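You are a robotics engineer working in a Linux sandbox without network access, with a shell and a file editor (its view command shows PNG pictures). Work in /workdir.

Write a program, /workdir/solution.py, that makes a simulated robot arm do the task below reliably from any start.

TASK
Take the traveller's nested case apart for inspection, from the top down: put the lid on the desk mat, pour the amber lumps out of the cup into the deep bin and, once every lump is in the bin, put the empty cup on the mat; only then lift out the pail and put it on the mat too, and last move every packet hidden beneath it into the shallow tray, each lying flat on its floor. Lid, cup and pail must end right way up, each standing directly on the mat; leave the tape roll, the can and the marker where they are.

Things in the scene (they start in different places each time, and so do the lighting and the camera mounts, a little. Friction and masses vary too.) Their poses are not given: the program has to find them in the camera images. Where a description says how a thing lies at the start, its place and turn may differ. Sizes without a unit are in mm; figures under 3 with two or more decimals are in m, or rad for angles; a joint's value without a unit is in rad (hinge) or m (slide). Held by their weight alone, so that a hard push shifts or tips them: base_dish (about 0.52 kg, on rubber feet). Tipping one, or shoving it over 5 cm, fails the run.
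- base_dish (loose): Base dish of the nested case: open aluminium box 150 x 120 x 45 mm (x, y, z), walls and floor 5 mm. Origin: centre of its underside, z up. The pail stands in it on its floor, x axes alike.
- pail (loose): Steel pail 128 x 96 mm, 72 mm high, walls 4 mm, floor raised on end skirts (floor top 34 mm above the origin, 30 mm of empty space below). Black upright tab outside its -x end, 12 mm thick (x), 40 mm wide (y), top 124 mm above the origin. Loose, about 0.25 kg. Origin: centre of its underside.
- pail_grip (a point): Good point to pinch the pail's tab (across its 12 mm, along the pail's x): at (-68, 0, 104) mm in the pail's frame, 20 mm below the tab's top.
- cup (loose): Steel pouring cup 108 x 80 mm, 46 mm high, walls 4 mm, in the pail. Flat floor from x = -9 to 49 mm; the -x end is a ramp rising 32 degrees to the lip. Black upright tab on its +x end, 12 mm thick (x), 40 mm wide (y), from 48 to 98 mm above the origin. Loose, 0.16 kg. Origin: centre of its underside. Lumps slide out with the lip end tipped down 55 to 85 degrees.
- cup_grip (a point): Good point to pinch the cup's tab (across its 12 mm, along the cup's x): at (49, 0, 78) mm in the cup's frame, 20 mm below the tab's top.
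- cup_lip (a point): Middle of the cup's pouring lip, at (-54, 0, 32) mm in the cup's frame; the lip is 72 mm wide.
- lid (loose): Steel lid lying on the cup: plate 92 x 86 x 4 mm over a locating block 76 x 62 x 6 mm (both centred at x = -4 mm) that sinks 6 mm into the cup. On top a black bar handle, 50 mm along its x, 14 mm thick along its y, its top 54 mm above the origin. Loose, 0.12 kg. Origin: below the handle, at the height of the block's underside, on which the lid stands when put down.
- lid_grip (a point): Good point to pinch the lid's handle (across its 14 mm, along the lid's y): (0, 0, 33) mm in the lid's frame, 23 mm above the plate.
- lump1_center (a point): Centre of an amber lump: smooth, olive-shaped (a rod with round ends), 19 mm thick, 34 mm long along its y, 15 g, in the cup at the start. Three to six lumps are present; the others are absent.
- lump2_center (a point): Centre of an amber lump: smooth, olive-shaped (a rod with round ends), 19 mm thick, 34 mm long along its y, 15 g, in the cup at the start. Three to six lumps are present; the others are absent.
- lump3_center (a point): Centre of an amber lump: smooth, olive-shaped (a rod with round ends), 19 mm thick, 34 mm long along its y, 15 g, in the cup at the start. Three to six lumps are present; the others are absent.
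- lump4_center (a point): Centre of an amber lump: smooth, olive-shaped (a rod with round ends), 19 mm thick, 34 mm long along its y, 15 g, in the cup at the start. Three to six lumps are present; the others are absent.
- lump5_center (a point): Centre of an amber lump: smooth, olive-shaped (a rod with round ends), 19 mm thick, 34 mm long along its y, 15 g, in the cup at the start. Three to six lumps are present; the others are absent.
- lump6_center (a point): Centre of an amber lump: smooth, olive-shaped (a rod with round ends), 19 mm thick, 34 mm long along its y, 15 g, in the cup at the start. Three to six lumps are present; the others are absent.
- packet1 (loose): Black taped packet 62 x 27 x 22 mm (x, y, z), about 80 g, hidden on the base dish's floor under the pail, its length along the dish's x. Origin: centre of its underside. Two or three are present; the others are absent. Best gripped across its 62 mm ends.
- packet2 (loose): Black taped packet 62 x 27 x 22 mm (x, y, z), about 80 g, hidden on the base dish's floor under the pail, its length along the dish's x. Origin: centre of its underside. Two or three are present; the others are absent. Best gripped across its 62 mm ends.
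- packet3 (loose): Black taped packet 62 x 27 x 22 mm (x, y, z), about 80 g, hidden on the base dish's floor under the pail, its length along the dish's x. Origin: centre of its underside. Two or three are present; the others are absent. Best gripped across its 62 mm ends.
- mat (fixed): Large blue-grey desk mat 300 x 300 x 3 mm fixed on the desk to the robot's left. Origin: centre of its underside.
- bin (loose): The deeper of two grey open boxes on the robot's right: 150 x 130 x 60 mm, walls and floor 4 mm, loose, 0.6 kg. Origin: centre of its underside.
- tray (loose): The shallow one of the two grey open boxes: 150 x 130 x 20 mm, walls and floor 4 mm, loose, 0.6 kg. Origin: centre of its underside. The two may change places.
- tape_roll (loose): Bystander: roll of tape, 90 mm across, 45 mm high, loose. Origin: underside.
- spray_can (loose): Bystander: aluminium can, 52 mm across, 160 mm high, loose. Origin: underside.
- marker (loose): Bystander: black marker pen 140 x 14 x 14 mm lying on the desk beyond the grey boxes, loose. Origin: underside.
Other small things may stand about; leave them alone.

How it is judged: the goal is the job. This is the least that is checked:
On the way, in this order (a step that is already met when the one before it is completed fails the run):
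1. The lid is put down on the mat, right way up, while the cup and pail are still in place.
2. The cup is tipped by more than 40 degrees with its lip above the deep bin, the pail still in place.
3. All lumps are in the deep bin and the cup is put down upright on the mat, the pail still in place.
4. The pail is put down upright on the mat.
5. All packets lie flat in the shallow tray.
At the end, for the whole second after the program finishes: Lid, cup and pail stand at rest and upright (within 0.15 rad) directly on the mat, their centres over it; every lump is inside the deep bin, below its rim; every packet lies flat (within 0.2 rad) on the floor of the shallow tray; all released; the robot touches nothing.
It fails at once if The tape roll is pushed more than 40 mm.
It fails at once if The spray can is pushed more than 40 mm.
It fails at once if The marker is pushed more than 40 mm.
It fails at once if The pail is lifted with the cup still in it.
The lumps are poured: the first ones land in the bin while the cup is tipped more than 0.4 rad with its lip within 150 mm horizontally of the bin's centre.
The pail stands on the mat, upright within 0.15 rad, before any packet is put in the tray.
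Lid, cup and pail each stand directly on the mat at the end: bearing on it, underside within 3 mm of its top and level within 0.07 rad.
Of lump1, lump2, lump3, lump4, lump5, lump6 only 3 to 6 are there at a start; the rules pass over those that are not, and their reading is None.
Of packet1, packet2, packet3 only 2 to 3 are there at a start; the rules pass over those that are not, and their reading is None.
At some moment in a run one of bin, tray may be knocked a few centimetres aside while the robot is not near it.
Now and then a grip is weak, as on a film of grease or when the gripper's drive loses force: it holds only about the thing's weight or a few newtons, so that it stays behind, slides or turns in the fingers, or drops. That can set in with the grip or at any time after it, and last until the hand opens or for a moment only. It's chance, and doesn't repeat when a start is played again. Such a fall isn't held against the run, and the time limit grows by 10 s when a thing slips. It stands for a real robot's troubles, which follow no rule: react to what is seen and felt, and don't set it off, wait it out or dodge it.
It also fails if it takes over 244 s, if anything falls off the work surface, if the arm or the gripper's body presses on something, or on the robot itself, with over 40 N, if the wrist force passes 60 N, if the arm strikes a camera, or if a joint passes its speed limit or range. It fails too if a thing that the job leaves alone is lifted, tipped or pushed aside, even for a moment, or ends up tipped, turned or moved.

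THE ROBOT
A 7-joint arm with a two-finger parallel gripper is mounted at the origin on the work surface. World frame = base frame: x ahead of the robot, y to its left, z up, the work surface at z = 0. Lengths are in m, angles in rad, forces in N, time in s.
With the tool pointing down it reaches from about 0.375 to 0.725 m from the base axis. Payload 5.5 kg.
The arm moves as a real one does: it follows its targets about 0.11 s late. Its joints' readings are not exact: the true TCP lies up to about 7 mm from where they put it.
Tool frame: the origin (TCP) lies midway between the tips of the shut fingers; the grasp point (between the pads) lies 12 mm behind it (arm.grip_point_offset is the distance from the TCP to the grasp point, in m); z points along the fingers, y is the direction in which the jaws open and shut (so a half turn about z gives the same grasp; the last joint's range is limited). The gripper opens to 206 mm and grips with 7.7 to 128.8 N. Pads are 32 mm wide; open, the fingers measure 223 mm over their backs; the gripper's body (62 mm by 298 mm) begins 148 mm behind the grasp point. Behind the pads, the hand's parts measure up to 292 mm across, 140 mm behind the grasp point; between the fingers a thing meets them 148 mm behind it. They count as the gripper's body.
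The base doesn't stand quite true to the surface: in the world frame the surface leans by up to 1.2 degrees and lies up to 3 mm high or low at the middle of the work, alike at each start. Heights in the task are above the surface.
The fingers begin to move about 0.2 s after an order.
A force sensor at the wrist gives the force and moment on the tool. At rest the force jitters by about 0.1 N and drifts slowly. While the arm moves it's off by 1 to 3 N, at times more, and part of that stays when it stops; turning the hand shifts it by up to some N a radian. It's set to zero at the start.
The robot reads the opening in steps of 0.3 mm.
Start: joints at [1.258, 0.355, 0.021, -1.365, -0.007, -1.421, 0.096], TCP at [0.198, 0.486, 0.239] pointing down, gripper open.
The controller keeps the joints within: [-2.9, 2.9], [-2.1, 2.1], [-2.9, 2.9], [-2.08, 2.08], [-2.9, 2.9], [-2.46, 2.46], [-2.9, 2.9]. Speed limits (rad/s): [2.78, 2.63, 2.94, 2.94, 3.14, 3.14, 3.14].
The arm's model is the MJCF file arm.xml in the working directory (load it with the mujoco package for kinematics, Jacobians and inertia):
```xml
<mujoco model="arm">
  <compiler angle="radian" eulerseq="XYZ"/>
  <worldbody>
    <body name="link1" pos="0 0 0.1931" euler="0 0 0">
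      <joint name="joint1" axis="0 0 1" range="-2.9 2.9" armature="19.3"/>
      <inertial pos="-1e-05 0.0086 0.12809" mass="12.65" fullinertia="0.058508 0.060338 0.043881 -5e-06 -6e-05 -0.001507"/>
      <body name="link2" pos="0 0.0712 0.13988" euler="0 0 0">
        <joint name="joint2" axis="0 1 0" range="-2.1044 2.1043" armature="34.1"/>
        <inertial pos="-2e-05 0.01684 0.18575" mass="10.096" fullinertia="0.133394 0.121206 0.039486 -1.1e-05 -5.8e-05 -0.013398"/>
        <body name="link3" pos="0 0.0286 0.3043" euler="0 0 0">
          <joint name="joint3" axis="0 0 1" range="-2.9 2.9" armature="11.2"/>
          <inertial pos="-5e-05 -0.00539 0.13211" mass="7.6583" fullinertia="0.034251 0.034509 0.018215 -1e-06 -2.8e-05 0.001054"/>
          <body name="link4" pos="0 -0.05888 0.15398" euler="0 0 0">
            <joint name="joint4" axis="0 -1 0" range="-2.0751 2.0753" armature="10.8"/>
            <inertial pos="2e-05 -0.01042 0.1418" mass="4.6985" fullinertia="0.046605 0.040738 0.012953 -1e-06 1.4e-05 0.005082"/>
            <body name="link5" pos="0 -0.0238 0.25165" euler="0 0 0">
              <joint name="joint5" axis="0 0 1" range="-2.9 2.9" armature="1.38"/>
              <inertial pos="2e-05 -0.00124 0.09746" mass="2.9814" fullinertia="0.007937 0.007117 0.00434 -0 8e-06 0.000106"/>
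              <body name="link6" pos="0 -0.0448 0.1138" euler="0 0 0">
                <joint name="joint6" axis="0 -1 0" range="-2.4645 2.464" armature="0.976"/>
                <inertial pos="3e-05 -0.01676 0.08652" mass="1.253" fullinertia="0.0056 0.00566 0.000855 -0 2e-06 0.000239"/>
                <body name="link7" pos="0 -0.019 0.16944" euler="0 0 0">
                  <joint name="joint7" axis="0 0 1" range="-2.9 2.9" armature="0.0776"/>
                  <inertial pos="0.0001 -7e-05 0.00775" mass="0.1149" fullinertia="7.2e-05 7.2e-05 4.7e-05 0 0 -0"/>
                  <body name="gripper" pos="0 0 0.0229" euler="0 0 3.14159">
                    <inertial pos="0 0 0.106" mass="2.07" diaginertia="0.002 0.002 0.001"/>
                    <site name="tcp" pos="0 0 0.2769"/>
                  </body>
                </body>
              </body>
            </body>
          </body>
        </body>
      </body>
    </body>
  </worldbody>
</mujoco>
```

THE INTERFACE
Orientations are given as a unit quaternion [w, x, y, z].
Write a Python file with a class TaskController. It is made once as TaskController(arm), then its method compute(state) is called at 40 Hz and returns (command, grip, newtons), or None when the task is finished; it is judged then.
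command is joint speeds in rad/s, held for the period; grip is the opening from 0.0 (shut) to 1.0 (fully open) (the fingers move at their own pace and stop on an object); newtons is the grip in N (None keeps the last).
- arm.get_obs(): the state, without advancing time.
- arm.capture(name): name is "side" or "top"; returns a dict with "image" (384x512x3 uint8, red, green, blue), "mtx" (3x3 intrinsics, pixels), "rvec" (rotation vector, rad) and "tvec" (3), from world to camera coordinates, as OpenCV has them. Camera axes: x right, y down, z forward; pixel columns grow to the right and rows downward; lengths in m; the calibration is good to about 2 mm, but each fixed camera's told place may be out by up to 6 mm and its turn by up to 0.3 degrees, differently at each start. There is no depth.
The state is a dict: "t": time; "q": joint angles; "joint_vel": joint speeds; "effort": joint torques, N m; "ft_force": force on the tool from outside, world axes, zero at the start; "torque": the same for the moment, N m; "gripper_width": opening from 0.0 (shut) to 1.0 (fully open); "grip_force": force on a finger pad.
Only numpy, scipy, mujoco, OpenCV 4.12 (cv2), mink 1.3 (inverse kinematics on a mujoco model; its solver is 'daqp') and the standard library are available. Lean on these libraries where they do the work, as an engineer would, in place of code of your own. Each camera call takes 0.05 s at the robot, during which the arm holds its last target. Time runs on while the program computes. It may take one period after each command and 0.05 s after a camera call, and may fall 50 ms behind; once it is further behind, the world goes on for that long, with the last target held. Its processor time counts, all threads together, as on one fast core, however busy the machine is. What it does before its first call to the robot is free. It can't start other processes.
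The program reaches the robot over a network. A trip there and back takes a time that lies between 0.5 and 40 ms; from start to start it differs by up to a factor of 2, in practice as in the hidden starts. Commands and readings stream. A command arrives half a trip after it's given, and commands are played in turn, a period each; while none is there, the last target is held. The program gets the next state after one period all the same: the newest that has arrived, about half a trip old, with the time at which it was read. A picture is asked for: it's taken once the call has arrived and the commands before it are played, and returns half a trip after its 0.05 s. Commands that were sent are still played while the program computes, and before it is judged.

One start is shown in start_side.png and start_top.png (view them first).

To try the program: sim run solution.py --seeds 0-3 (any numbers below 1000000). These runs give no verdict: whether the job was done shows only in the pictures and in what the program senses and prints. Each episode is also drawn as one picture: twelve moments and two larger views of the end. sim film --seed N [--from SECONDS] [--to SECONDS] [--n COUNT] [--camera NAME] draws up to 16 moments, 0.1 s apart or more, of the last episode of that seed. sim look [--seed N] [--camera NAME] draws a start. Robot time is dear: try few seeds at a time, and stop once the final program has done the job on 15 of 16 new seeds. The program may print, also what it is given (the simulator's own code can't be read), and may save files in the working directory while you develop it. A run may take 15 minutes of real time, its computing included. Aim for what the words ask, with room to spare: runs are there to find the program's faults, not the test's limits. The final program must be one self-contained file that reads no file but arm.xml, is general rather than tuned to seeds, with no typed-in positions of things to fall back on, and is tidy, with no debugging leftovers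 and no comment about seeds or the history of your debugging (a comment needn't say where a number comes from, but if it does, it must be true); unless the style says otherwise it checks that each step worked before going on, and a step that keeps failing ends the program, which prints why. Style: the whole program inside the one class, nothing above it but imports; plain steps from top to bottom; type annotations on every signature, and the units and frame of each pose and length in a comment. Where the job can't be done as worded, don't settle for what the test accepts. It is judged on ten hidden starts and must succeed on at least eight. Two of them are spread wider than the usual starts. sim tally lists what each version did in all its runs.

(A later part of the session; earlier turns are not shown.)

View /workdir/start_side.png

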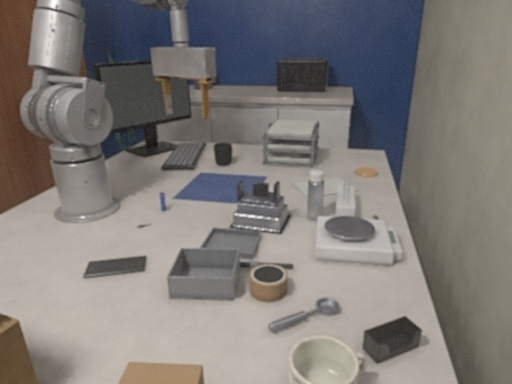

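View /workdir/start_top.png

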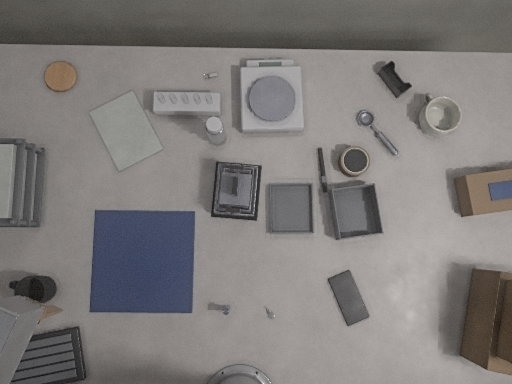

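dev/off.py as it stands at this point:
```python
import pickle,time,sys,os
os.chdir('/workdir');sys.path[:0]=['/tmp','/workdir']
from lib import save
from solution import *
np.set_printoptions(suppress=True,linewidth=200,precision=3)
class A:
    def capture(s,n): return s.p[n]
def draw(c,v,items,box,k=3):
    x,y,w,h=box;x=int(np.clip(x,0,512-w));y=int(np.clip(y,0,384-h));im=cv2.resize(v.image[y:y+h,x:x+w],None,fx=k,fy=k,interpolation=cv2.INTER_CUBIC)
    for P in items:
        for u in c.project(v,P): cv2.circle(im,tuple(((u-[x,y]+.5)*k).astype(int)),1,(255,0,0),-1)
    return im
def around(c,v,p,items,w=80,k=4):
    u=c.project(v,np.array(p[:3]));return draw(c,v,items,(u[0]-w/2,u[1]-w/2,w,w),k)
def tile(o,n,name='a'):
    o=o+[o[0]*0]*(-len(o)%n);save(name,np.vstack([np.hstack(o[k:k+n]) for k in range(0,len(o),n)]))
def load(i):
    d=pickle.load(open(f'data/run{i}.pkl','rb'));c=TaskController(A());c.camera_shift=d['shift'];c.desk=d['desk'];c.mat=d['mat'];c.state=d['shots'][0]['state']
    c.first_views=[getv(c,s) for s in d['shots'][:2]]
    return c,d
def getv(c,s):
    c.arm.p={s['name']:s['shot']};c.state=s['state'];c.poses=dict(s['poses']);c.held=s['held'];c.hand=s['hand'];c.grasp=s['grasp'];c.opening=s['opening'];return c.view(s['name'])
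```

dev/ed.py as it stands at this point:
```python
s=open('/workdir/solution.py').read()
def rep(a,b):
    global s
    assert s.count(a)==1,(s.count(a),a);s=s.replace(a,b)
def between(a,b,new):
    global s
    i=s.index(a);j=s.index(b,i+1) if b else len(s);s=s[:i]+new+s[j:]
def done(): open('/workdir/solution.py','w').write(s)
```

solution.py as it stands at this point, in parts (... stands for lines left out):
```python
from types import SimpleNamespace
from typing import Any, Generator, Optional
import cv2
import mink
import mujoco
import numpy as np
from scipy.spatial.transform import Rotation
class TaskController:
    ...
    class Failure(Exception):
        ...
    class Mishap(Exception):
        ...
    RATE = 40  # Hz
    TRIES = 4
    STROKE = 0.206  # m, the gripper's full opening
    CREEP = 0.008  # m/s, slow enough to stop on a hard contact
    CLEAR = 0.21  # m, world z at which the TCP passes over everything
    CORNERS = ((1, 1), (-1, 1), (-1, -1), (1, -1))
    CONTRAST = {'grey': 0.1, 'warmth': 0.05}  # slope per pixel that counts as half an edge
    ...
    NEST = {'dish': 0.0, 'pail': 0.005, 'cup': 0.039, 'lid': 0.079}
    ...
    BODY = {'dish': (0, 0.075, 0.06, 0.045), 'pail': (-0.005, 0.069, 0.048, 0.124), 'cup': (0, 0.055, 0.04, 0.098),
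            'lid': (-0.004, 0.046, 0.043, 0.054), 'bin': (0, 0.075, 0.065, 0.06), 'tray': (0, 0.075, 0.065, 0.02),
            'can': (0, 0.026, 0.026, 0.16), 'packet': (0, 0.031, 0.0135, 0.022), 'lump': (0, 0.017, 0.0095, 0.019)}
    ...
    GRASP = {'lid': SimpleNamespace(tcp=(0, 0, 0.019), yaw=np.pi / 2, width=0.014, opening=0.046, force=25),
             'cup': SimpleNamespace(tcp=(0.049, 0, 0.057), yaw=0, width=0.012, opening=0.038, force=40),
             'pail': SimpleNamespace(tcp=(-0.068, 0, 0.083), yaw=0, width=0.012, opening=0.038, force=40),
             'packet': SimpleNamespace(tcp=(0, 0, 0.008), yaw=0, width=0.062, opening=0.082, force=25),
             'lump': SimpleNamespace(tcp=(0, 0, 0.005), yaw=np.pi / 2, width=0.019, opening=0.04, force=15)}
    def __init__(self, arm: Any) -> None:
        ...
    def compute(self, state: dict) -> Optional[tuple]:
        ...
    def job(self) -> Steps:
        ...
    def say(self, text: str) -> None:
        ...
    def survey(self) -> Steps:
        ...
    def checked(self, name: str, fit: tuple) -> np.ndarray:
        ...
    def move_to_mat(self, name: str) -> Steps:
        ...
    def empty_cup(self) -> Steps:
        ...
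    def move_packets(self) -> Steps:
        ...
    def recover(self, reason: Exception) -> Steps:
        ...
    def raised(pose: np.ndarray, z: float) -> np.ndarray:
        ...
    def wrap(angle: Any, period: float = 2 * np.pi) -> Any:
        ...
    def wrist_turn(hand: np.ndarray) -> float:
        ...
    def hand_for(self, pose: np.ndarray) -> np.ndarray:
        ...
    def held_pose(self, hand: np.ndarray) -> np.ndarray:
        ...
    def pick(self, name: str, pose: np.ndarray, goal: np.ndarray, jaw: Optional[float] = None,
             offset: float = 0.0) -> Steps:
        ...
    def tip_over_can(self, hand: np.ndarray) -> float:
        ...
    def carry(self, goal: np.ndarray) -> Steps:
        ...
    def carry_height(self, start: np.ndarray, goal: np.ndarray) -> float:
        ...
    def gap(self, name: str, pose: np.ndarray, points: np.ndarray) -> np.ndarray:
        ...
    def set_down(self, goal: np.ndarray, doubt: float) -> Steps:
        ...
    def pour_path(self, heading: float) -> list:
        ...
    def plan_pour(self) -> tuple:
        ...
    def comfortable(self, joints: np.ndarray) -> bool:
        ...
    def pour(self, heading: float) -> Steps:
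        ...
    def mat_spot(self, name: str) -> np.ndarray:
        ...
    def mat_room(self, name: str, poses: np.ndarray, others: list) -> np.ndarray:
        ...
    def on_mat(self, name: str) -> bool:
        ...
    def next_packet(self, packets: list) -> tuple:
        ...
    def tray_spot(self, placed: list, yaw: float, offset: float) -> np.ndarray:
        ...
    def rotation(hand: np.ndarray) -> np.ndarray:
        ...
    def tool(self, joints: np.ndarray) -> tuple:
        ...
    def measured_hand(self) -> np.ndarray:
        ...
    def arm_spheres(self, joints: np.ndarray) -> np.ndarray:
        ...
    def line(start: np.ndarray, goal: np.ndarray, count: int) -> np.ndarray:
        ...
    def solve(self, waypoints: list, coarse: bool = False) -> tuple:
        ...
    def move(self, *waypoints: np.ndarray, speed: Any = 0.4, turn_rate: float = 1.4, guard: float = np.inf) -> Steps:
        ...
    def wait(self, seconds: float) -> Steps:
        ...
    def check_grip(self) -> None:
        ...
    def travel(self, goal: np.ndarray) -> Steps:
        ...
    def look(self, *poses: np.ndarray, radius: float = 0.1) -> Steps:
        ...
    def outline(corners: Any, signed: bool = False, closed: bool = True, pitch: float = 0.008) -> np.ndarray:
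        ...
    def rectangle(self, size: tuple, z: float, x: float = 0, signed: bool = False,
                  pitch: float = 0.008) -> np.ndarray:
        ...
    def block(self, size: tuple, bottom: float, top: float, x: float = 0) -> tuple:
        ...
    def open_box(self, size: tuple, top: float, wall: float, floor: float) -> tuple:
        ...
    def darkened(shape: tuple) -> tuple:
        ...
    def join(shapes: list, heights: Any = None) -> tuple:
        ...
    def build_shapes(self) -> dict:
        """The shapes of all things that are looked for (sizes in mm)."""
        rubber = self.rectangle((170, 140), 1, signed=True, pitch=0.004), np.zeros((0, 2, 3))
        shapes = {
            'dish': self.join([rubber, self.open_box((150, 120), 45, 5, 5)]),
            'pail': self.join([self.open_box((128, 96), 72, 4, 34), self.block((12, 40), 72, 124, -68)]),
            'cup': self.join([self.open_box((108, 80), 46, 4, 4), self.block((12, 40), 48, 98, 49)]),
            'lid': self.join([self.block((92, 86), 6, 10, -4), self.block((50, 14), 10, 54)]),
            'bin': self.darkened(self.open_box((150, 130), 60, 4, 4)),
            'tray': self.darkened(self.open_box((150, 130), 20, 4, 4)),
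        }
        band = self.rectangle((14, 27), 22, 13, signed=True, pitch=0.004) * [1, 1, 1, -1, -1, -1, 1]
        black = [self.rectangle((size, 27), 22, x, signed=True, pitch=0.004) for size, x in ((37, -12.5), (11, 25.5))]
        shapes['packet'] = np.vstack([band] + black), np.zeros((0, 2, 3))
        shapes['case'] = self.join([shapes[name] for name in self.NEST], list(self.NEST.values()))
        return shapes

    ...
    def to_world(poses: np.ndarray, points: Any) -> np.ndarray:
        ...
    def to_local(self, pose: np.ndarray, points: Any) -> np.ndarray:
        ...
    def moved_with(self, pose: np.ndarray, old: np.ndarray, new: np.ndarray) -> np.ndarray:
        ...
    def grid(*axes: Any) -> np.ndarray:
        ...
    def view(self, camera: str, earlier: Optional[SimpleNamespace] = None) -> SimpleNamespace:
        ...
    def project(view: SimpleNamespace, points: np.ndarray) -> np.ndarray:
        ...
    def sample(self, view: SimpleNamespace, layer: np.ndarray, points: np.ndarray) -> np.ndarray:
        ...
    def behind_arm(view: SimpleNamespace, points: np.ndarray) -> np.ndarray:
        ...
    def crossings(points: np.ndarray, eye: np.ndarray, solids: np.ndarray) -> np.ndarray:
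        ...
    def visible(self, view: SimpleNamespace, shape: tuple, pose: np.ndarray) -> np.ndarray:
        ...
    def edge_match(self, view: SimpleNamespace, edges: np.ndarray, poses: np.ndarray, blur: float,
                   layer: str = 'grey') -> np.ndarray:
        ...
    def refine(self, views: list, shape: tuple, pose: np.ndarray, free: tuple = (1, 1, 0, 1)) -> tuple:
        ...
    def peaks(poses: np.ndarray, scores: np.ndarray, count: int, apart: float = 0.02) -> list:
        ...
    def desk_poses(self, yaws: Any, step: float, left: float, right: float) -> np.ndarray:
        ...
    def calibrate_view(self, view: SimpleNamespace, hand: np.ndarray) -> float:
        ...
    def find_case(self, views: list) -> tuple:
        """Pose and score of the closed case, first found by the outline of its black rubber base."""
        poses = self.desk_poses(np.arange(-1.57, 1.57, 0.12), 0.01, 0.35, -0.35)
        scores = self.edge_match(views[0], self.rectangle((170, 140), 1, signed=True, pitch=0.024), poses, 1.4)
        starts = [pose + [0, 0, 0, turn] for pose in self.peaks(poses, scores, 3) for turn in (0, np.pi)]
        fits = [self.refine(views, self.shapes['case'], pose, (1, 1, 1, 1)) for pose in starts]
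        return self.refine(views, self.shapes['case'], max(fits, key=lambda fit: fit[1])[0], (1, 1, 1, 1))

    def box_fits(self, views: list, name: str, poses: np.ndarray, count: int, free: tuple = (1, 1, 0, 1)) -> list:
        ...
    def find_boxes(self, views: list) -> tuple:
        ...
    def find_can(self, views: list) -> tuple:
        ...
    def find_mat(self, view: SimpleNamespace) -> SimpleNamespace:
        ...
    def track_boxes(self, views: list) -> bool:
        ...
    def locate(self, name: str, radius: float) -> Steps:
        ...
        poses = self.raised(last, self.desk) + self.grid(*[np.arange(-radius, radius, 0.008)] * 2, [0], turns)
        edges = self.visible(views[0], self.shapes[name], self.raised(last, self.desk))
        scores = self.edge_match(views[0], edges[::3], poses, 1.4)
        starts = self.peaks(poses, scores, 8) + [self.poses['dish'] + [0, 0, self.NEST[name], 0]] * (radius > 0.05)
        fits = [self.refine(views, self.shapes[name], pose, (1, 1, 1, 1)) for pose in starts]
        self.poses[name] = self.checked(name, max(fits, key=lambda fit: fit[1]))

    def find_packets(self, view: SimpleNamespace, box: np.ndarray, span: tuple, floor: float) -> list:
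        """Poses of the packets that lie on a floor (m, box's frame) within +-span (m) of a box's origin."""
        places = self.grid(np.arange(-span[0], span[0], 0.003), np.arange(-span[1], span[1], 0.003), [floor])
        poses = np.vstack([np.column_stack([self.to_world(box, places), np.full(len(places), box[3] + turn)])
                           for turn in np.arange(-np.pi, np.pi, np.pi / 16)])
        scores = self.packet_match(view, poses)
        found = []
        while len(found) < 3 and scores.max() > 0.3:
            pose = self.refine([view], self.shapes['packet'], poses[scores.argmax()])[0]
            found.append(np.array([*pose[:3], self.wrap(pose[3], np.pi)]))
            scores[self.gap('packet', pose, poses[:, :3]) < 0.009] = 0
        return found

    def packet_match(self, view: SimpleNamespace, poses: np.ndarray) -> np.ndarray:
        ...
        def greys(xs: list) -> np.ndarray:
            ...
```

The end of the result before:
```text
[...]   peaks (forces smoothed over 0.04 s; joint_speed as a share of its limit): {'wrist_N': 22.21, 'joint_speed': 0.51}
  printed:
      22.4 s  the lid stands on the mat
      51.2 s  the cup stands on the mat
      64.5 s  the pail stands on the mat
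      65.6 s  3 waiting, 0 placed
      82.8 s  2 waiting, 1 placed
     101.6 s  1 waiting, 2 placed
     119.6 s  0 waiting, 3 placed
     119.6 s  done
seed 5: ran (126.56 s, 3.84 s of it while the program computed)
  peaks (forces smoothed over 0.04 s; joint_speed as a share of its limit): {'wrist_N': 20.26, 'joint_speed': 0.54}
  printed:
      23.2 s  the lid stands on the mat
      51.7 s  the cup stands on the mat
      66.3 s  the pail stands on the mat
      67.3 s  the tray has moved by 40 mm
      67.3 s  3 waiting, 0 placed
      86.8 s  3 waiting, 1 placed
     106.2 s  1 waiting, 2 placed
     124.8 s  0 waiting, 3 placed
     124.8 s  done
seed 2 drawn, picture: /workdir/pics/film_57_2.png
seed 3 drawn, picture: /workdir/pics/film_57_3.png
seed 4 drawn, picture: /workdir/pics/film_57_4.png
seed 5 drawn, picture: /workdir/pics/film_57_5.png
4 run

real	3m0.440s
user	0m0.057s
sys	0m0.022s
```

```bash
cd /workdir/dev; cat > t5.py <<'E'
from off import *
o=[]
for i in map(int,sys.argv[1:]):
    c,d=load(i);S=d['shots'];row=[]
    for k,s in enumerate(S):
        if s['who']=='look' and s['name']=='top' and 'pail' in s['poses'] and c.mat_room('pail',s['poses']['pail'][None],[])[0]>-.02:
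            v=getv(c,s);V=[v,getv(c,S[k+1])];c.track_boxes(V);c.poses['dish']=c.refine(V,c.shapes['dish'],c.poses['dish'])[0];r=[]
            for n,sp,f in(('dish',(.045,.044),.005),('tray',(.06,.05),.004)):
                P=c.find_packets(v,c.poses[n],sp,f)
                print(i,round(s['state']['t']),n,[(np.r_[c.to_local(c.poses[n],p[:3])[0,:2]*1e3,c.wrap(p[3]-c.poses[n][3])].round(1).tolist(),round(float(c.packet_match(v,np.array([p,p+[0,0,0,np.pi]])).max()),2)) for p in P])
                r.append(around(c,v,c.poses[n],[c.to_world(p,c.grid([-.031,.031],[-.0135,.0135],[.022])) for p in P]+[c.to_world(c.poses[n],c.grid([-.075,.075],[-c.BODY[n][2],c.BODY[n][2]],[c.BODY[n][3]]))],70,3.4))
            row+=r
    o+=(row[-8:]+[row[0]*0]*8)[:8]
tile(o,8)
E
python t5.py 2 3 4 5
```

View /tmp/a.png

```text
  69.1 s  the tray has moved by 43 mm
2 69 dish [([-5.5, -43.9, 1.6], 1.11), ([0.9, -5.7, 0.1], 0.85), ([-8.2, 28.5, 0.1], 0.98)]
2 69 tray []
  70.1 s  the tray has moved by 43 mm
2 70 dish [([-5.5, -43.9, 1.6], 1.14), ([1.8, -5.4, 0.0], 0.92), ([-7.5, 28.4, 0.1], 0.99)]
2 70 tray []
2 89 dish [([3.0, -29.9, -0.0], 0.92), ([-7.5, 28.4, 0.1], 0.96), ([-16.8, 3.3, 1.7], 0.54)]
2 89 tray [([-38.4, 0.6, 1.5], 1.06)]
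2 108 dish [([2.6, -30.5, -0.0], 1.07)]
2 108 tray [([-38.5, 0.6, 1.5], 1.06), ([3.9, 1.7, 1.5], 1.03)]
2 127 dish [([18.5, -43.9, 1.6], 0.49), ([31.2, -44.4, 1.6], 0.45), ([-30.1, -39.9, 1.4], 0.28)]
2 127 tray [([-37.9, 0.7, 1.6], 1.07), ([4.3, 2.2, 1.5], 1.03), ([41.4, -1.6, 1.6], 1.02)]
3 66 dish [([-2.9, -34.0, 0.0], 1.02), ([0.1, -2.5, 0.1], 1.02), ([-9.8, 34.9, -1.6], 0.33)]
3 66 tray []
3 67 dish [([-2.9, -34.0, 0.0], 1.01), ([-0.2, -2.5, 0.1], 1.02), ([-8.7, 34.8, -1.6], 0.33)]
3 67 tray []
3 86 dish [([-2.6, -32.6, 0.0], 1.04), ([54.5, -44.5, -1.6], 0.45)]
3 86 tray [([-43.5, -2.5, 1.4], 0.92)]
3 106 dish [([54.0, -44.4, -1.6], 0.42)]
3 106 tray [([-1.0, -1.0, 1.5], 1.01), ([-44.0, -2.0, 1.4], 0.97)]
3 114 dish []
3 114 tray [([-0.5, -1.5, 1.6], 0.98), ([-43.5, -2.0, 1.4], 0.93)]
4 65 dish [([7.2, 29.7, 0.1], 1.02), ([2.6, -32.6, 0.0], 1.02), ([-2.9, 0.5, 0.0], 1.02)]
4 65 tray []
4 66 dish [([2.5, -31.6, -0.0], 1.05), ([6.0, 28.0, 0.1], 1.05), ([-3.5, 1.0, -0.0], 0.95)]
4 66 tray []
4 83 dish [([7.1, 30.2, 0.0], 1.0), ([-2.7, -0.5, 0.0], 0.96)]
4 83 tray [([-39.6, 4.5, -1.6], 0.99)]
4 102 dish [([5.5, 30.9, 0.0], 1.01)]
4 102 tray [([-40.4, 4.6, -1.6], 0.99), ([7.6, 3.9, -1.6], 0.92)]
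4 120 dish []
4 120 tray [([-40.4, 4.6, -1.6], 0.99), ([50.9, 6.2, -1.8], 0.94), ([11.7, 2.8, -1.8], 0.94)]
  66.3 s  the tray has moved by 40 mm
5 66 dish [([-1.6, -31.6, 0.1], 1.1), ([5.3, -3.8, 0.2], 1.05), ([-7.5, 36.0, -0.2], 1.04)]
5 66 tray []
  67.3 s  the tray has moved by 40 mm
5 67 dish [([-1.8, -31.3, 0.1], 1.09), ([4.9, 3.0, -0.1], 1.06), ([-7.4, 36.6, -0.2], 1.02)]
5 67 tray []
5 87 dish [([5.8, 0.3, 0.0], 1.05), ([-7.2, 36.6, -0.2], 0.99), ([-7.8, -36.6, 1.6], 0.35)]
5 87 tray [([-42.2, 3.5, -1.6], 1.04)]
5 106 dish [([-7.9, 30.2, -0.0], 1.02)]
5 106 tray [([-42.0, 3.3, -1.6], 1.02), ([2.3, 3.0, -1.6], 1.03)]
5 125 dish []
5 125 tray [([-42.2, 3.5, -1.6], 1.02), ([2.6, 3.1, -1.6], 1.03), ([43.2, 2.7, -1.5], 1.0)]
```

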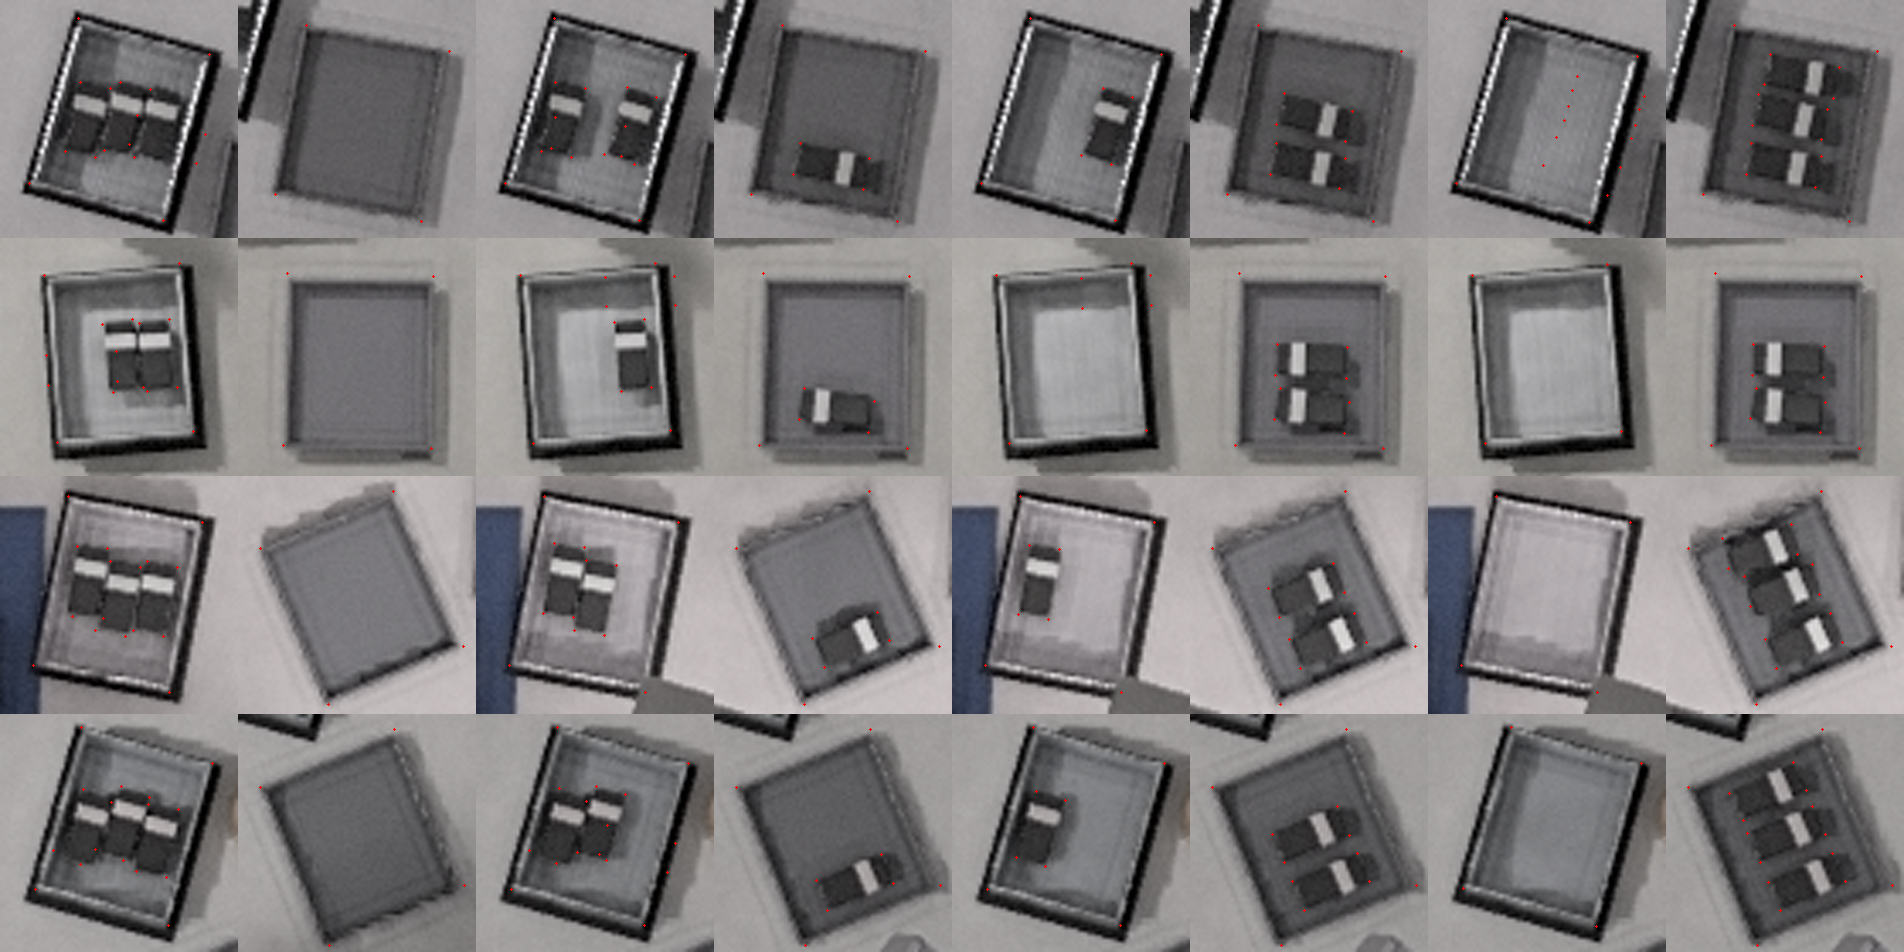

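```bash
cd /workdir/dev; python - <<'E'
from ed import *
between("    def find_packets(",None,'''    def find_packets(self, view: SimpleNamespace, centre: np.ndarray, span: tuple, floor: float) -> list:
        """Poses of the packets that lie at height `floor` and within +-span of a pose (m, that pose's frame)."""
        poses = self.grid(np.arange(-span[0], span[0], 0.004), np.arange(-span[1], span[1], 0.004), [floor],
                          np.arange(-np.pi, np.pi, np.pi / 12))
        poses = np.column_stack([self.to_world(centre, poses[:, :3]), centre[3] + poses[:, 3]])
        scores = self.packet_match(view, poses, [-0.026, -0.014, -0.002, 0.013, 0.026], [-0.009, 0, 0.009])
        moves = self.grid(*[np.arange(-2, 3)] * 2, [0], 20 * np.arange(-2, 3))
        found = []
        for pose in self.peaks(poses[scores > 0.8], scores[scores > 0.8], 12, 0.012):
            for step in (0.002, 0.001, 0.0004):
                near = pose + step * moves
                fine = self.packet_match(view, near, np.linspace(-0.03, 0.03, 25), np.linspace(-0.0125, 0.0125, 9))
                pose = near[fine.argmax()]
            found.append((fine.max(), np.array([*pose[:3], self.wrap(pose[3], np.pi)])))
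        packets = []
        for score, pose in sorted(found, key=lambda fit: -fit[0]):
            if score > 0.8 and all(self.gap('packet', other, pose[None, :3])[0] > 0.006 for other in packets):
                packets.append(pose)
        return packets

    def packet_match(self, view: SimpleNamespace, poses: np.ndarray, xs: Any, ys: Any) -> np.ndarray:
        """Correlation of the picture with a packet's top, black with a white band, on a grid (m, packet frame)."""
        points = self.grid(xs, ys, [0.022])
        pattern = np.clip((0.009 - np.abs(points[:, 0] - 0.0135)) / 0.004, 0, 1)
        greys = self.sample(view, view.grey, self.to_world(poses.astype(np.float32), points))
        spread = np.sqrt(greys.var(1) + 0.1 ** 2)  # the constant keeps faint patterns from scoring
        return greys @ (pattern - pattern.mean()) / (len(pattern) * pattern.std() * spread)
''')
between("        band = self.rectangle((14, 27)","        shapes['case']","")
done()
s=open('t5.py').read().replace("p+[0,0,0,np.pi]]))","p+[0,0,0,np.pi]]),np.linspace(-0.03, 0.03, 25), np.linspace(-0.0125, 0.0125, 9))").replace("np.r_[c.to_local(c.poses[n],p[:3])[0,:2]*1e3,c.wrap(p[3]-c.poses[n][3])]","np.r_[c.to_local(c.poses[n],p[:3])[0,:2]*1e3,c.wrap(p[3]-c.poses[n][3])*57.3]");open('t5.py','w').write(s)
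E
python t5.py 2 3 4 5; cat > t6.py <<'E'
from off import *
for i in map(int,sys.argv[1:]):
    c,d=load(i);L=d['log'];k=0;print('seed',i)
    while k<len(L):
        if L[k]['held']:
            j=k
            while j<len(L) and L[j]['held']:j+=1
            seg=L[k:j];gf=np.array([l['grip_force']/l['force'] for l in seg]);w=np.array([l['gripper_width']*206 for l in seg])
            e=(c.tool(L[k-20]['q'])[0]-L[k-20]['hand'][:3])*1e3;l=seg[-1]
            print(' ',L[k]['held'],round(L[k]['t'],1),round(l['t'],1),'gf',gf.min().round(2),'w',w.min().round(1),w.max().round(1),'err',e.round(1),'closeF',(L[k]['ft_force']-L[k-25]['ft_force']).round(1),'maxF',max(np.linalg.norm(x['ft_force']-L[k-25]['ft_force']) for x in L[k:j+10]).round(1),'z',round(c.tool(l['q'])[0][2]*1e3-c.GRASP[l['held']].tcp[2]*1e3,1),'dFz',(l['ft_force'][2]-seg[-15]['ft_force'][2]).round(1));k=j
        k+=1
    print('  desk',round(d['desk']*1e3,1),'tray',(d['shots'][-1]['poses']['tray'][2]*1e3).round(1))
E
python t6.py 0 1 2 3 4 5
```

View /tmp/a.png

```text
  69.1 s  the tray has moved by 43 mm
2 69 dish [([-8.2, 30.9, -1.8], 0.92), ([1.2, 1.1, -1.6], 0.91), ([4.8, -33.8, 7.2], 0.9)]
2 69 tray []
  70.1 s  the tray has moved by 43 mm
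2 70 dish [([-8.2, 31.3, -2.3], 0.92), ([1.3, 0.6, -0.5], 0.91), ([4.8, -33.8, 7.2], 0.91)]
2 70 tray []
2 89 dish [([-8.3, 30.2, 0.5], 0.93), ([2.6, -32.1, 2.8], 0.89)]
2 89 tray [([-38.1, 2.3, 88.9], 0.92)]
2 108 dish [([2.6, -32.1, 2.8], 0.89)]
2 108 tray [([-37.7, 2.3, 87.9], 0.92), ([4.1, 3.6, 86.6], 0.92)]
2 127 dish []
2 127 tray [([4.4, 3.5, 86.6], 0.92), ([-37.7, 2.4, 87.7], 0.92), ([42.0, 0.3, 91.6], 0.91)]
3 66 dish [([-2.9, -31.6, -0.7], 0.93), ([-0.8, -2.0, 1.1], 0.89)]
3 66 tray []
3 67 dish [([-3.0, -31.8, 0.2], 0.93), ([-0.7, -1.6, 0.7], 0.89)]
3 67 tray []
3 86 dish [([-3.1, -32.8, 1.1], 0.92)]
3 86 tray [([-41.0, -2.6, 85.9], 0.93)]
3 106 dish []
3 106 tray [([0.4, -1.6, 88.6], 0.93), ([-40.0, -2.6, 87.7], 0.93)]
3 114 dish []
3 114 tray [([0.4, -1.6, 88.6], 0.93), ([-40.0, -2.6, 87.7], 0.93)]
4 65 dish [([1.9, -31.6, 0.9], 0.92), ([4.7, 29.6, 1.1], 0.91), ([-3.1, -1.3, 0.5], 0.9)]
4 65 tray []
4 66 dish [([1.8, -31.2, 0.5], 0.92), ([4.7, 29.6, 1.1], 0.91), ([-3.2, -1.4, 0.0], 0.9)]
4 66 tray []
4 83 dish [([5.0, 30.1, 2.1], 0.9), ([-3.4, -0.4, -0.5], 0.87)]
4 83 tray [([-41.0, 4.6, -91.6], 0.94)]
4 102 dish [([5.0, 30.3, 0.2], 0.89)]
4 102 tray [([-41.0, 4.6, -91.6], 0.94), ([7.4, 4.0, -92.3], 0.92)]
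4 120 dish []
4 120 tray [([45.8, 6.9, -92.3], 0.93), ([-39.7, 4.7, -97.2], 0.92), ([6.3, 3.8, -90.9], 0.91)]
  66.3 s  the tray has moved by 40 mm
5 66 dish [([-8.6, 31.3, -2.8], 0.93), ([-1.7, -31.8, 1.1], 0.92), ([4.2, 0.2, -1.8], 0.92)]
5 66 tray []
  67.3 s  the tray has moved by 40 mm
5 67 dish [([-8.7, 31.8, -2.3], 0.93), ([-2.1, -31.4, 1.4], 0.92), ([4.0, 1.0, -2.1], 0.92)]
5 67 tray []
5 87 dish [([-8.5, 32.0, -0.7], 0.93), ([3.8, 0.1, -0.5], 0.92)]
5 87 tray [([-42.4, 5.6, -90.9], 0.93)]
5 106 dish [([-8.4, 31.5, -1.6], 0.94)]
5 106 tray [([2.4, 4.8, -89.8], 0.93), ([-42.1, 5.5, -90.5], 0.93)]
5 125 dish []
5 125 tray [([2.5, 4.8, -90.5], 0.93), ([-42.0, 5.4, -90.9], 0.93), ([43.3, 4.5, -88.9], 0.92)]
seed 0
  lid 9.6 18.3 gf 1.0 w 13.9 14.1 err [0.5 0.  0.4] closeF [0.1 0.1 1.7] maxF 11.9 z 4.4 dFz 6.3
  cup 28.0 46.0 gf 1.0 w 12.0 12.0 err [ 0.5 -0.3  0.5] closeF [-0.3 -0.1 -0.9] maxF 16.4 z 1.5 dFz 12.2
  pail 55.8 62.6 gf 0.99 w 12.0 12.3 err [0.5 0.2 0.3] closeF [-0.5 -0.4  4.5] maxF 22.8 z 3.4 dFz 7.9
  desk 5.5 tray 2.5
seed 1
  lid 10.2 18.7 gf 1.0 w 13.9 14.1 err [ 0.5 -0.1  0.4] closeF [-0.1 -0.1  3.1] maxF 7.2 z 3.2 dFz 5.3
  cup 28.0 49.2 gf 1.0 w 12.0 12.0 err [ 0.5 -0.   0.4] closeF [-0.3  0.1 -0.2] maxF 14.8 z 0.8 dFz 9.3
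  pail 59.1 65.7 gf 1.0 w 12.0 12.3 err [ 0.5 -0.2  0.4] closeF [-0.6 -0.3  3.5] maxF 22.0 z 1.8 dFz 5.9
  desk 3.0 tray 4.5
seed 2
  lid 9.7 18.2 gf 1.0 w 13.9 13.9 err [ 0.4 -0.1  0.3] closeF [-0.3 -0.5  0.8] maxF 5.7 z 4.8 dFz 5.5
  cup 28.8 49.9 gf 1.0 w 12.0 12.0 err [ 0.5 -0.   0.4] closeF [-0.  -0.1  0. ] maxF 16.9 z 1.9 dFz 11.2
  pail 59.4 65.9 gf 0.99 w 12.0 12.3 err [0.5 0.4 0.3] closeF [-0.8  1.   4.7] maxF 24.2 z 3.1 dFz 12.8
  packet 79.2 85.2 gf 0.97 w 62.1 62.4 err [ 0.6 -0.1  0.3] closeF [-0.1  0.2  0.6] maxF 9.8 z 6.0 dFz 7.3
  packet 98.7 104.5 gf 0.98 w 62.9 63.2 err [ 0.5 -0.1  0.3] closeF [-0.3  0.   0.1] maxF 9.5 z 7.3 dFz 7.1
  packet 117.9 123.6 gf 0.97 w 62.1 62.4 err [ 0.5 -0.1  0.3] closeF [-0.1  0.  -0. ] maxF 11.9 z 8.1 dFz 5.9
  desk 3.5 tray 4.0
seed 3
  lid 9.9 18.5 gf 1.0 w 13.9 14.1 err [0.4 0.2 0.4] closeF [-0.1 -0.3  3.1] maxF 5.3 z 6.9 dFz 5.2
  cup 28.1 46.9 gf 0.09 w 12.0 12.3 err [0.4 0.1 0.4] closeF [-0.2 -0.4 -0.2] maxF 14.6 z 6.0 dFz 12.0
  pail 56.5 63.1 gf 0.99 w 12.0 12.3 err [0.5 0.1 0.4] closeF [-0.4 -0.3  3.1] maxF 21.8 z 5.7 dFz 11.0
  packet 77.2 83.1 gf 0.99 w 63.2 63.4 err [ 0.6 -0.1  0.4] closeF [-0.2 -0.1 -0.4] maxF 9.5 z 8.8 dFz 6.8
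  packet 96.3 102.1 gf 0.99 w 62.4 62.6 err [ 0.5 -0.2  0.4] closeF [ 0.2 -0.   0.7] maxF 8.0 z 9.6 dFz 6.3
  desk 7.0 tray 6.0
seed 4
  lid 9.7 17.9 gf 1.0 w 13.9 13.9 err [ 0.5 -0.   0.4] closeF [-0.  -0.1  0.7] maxF 7.1 z 7.5 dFz 5.4
  cup 27.4 47.7 gf 0.96 w 12.0 12.0 err [0.5 0.3 0.4] closeF [-0.   0.  -1.1] maxF 20.0 z 5.0 dFz 9.7
  pail 56.2 61.3 gf 0.99 w 12.0 12.3 err [0.5 0.2 0.3] closeF [-0.6 -0.1  4.1] maxF 23.3 z 13.8 dFz 6.6
  packet 74.7 79.4 gf 0.74 w 62.1 62.4 err [0.5 0.  0.3] closeF [0.1 0.  0.3] maxF 12.4 z 14.8 dFz 5.9
  packet 92.1 97.2 gf 0.97 w 62.1 62.1 err [0.6 0.1 0.3] closeF [ 0.  -0.  -0.5] maxF 18.2 z 12.2 dFz 4.6
  packet 111.2 116.2 gf 0.97 w 62.1 62.4 err [ 0.6 -0.1  0.3] closeF [ 0.1 -0.1 -0.2] maxF 21.6 z 12.6 dFz 9.9
  desk 6.0 tray 5.0
seed 5
  lid 9.9 18.7 gf 1.0 w 13.9 13.9 err [0.5 0.2 0.4] closeF [0.1 0.2 0.5] maxF 6.5 z 4.7 dFz 5.0
  cup 29.1 47.2 gf 1.0 w 12.0 12.0 err [0.5 0.1 0.4] closeF [-0.2 -0.1 -0.2] maxF 17.3 z 1.7 dFz 13.2
  pail 56.8 62.9 gf 0.99 w 12.0 12.3 err [ 0.5 -0.2  0.4] closeF [-1.2  0.4  6.7] maxF 22.3 z 9.5 dFz 13.0
  packet 76.6 83.1 gf 0.98 w 62.1 63.2 err [0.5 0.1 0.4] closeF [-0.   0.   0.2] maxF 3.5 z 2.8 dFz 0.1
  packet 96.1 101.8 gf 1.0 w 62.1 62.1 err [0.5 0.  0.4] closeF [0.1 0.2 0.8] maxF 12.8 z 6.7 dFz 10.3
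  packet 115.8 121.2 gf 1.0 w 62.1 62.1 err [ 0.6 -0.2  0.4] closeF [-0.2  0.1  0.8] maxF 13.0 z 7.7 dFz 12.2
  desk 5.5 tray 4.5
```

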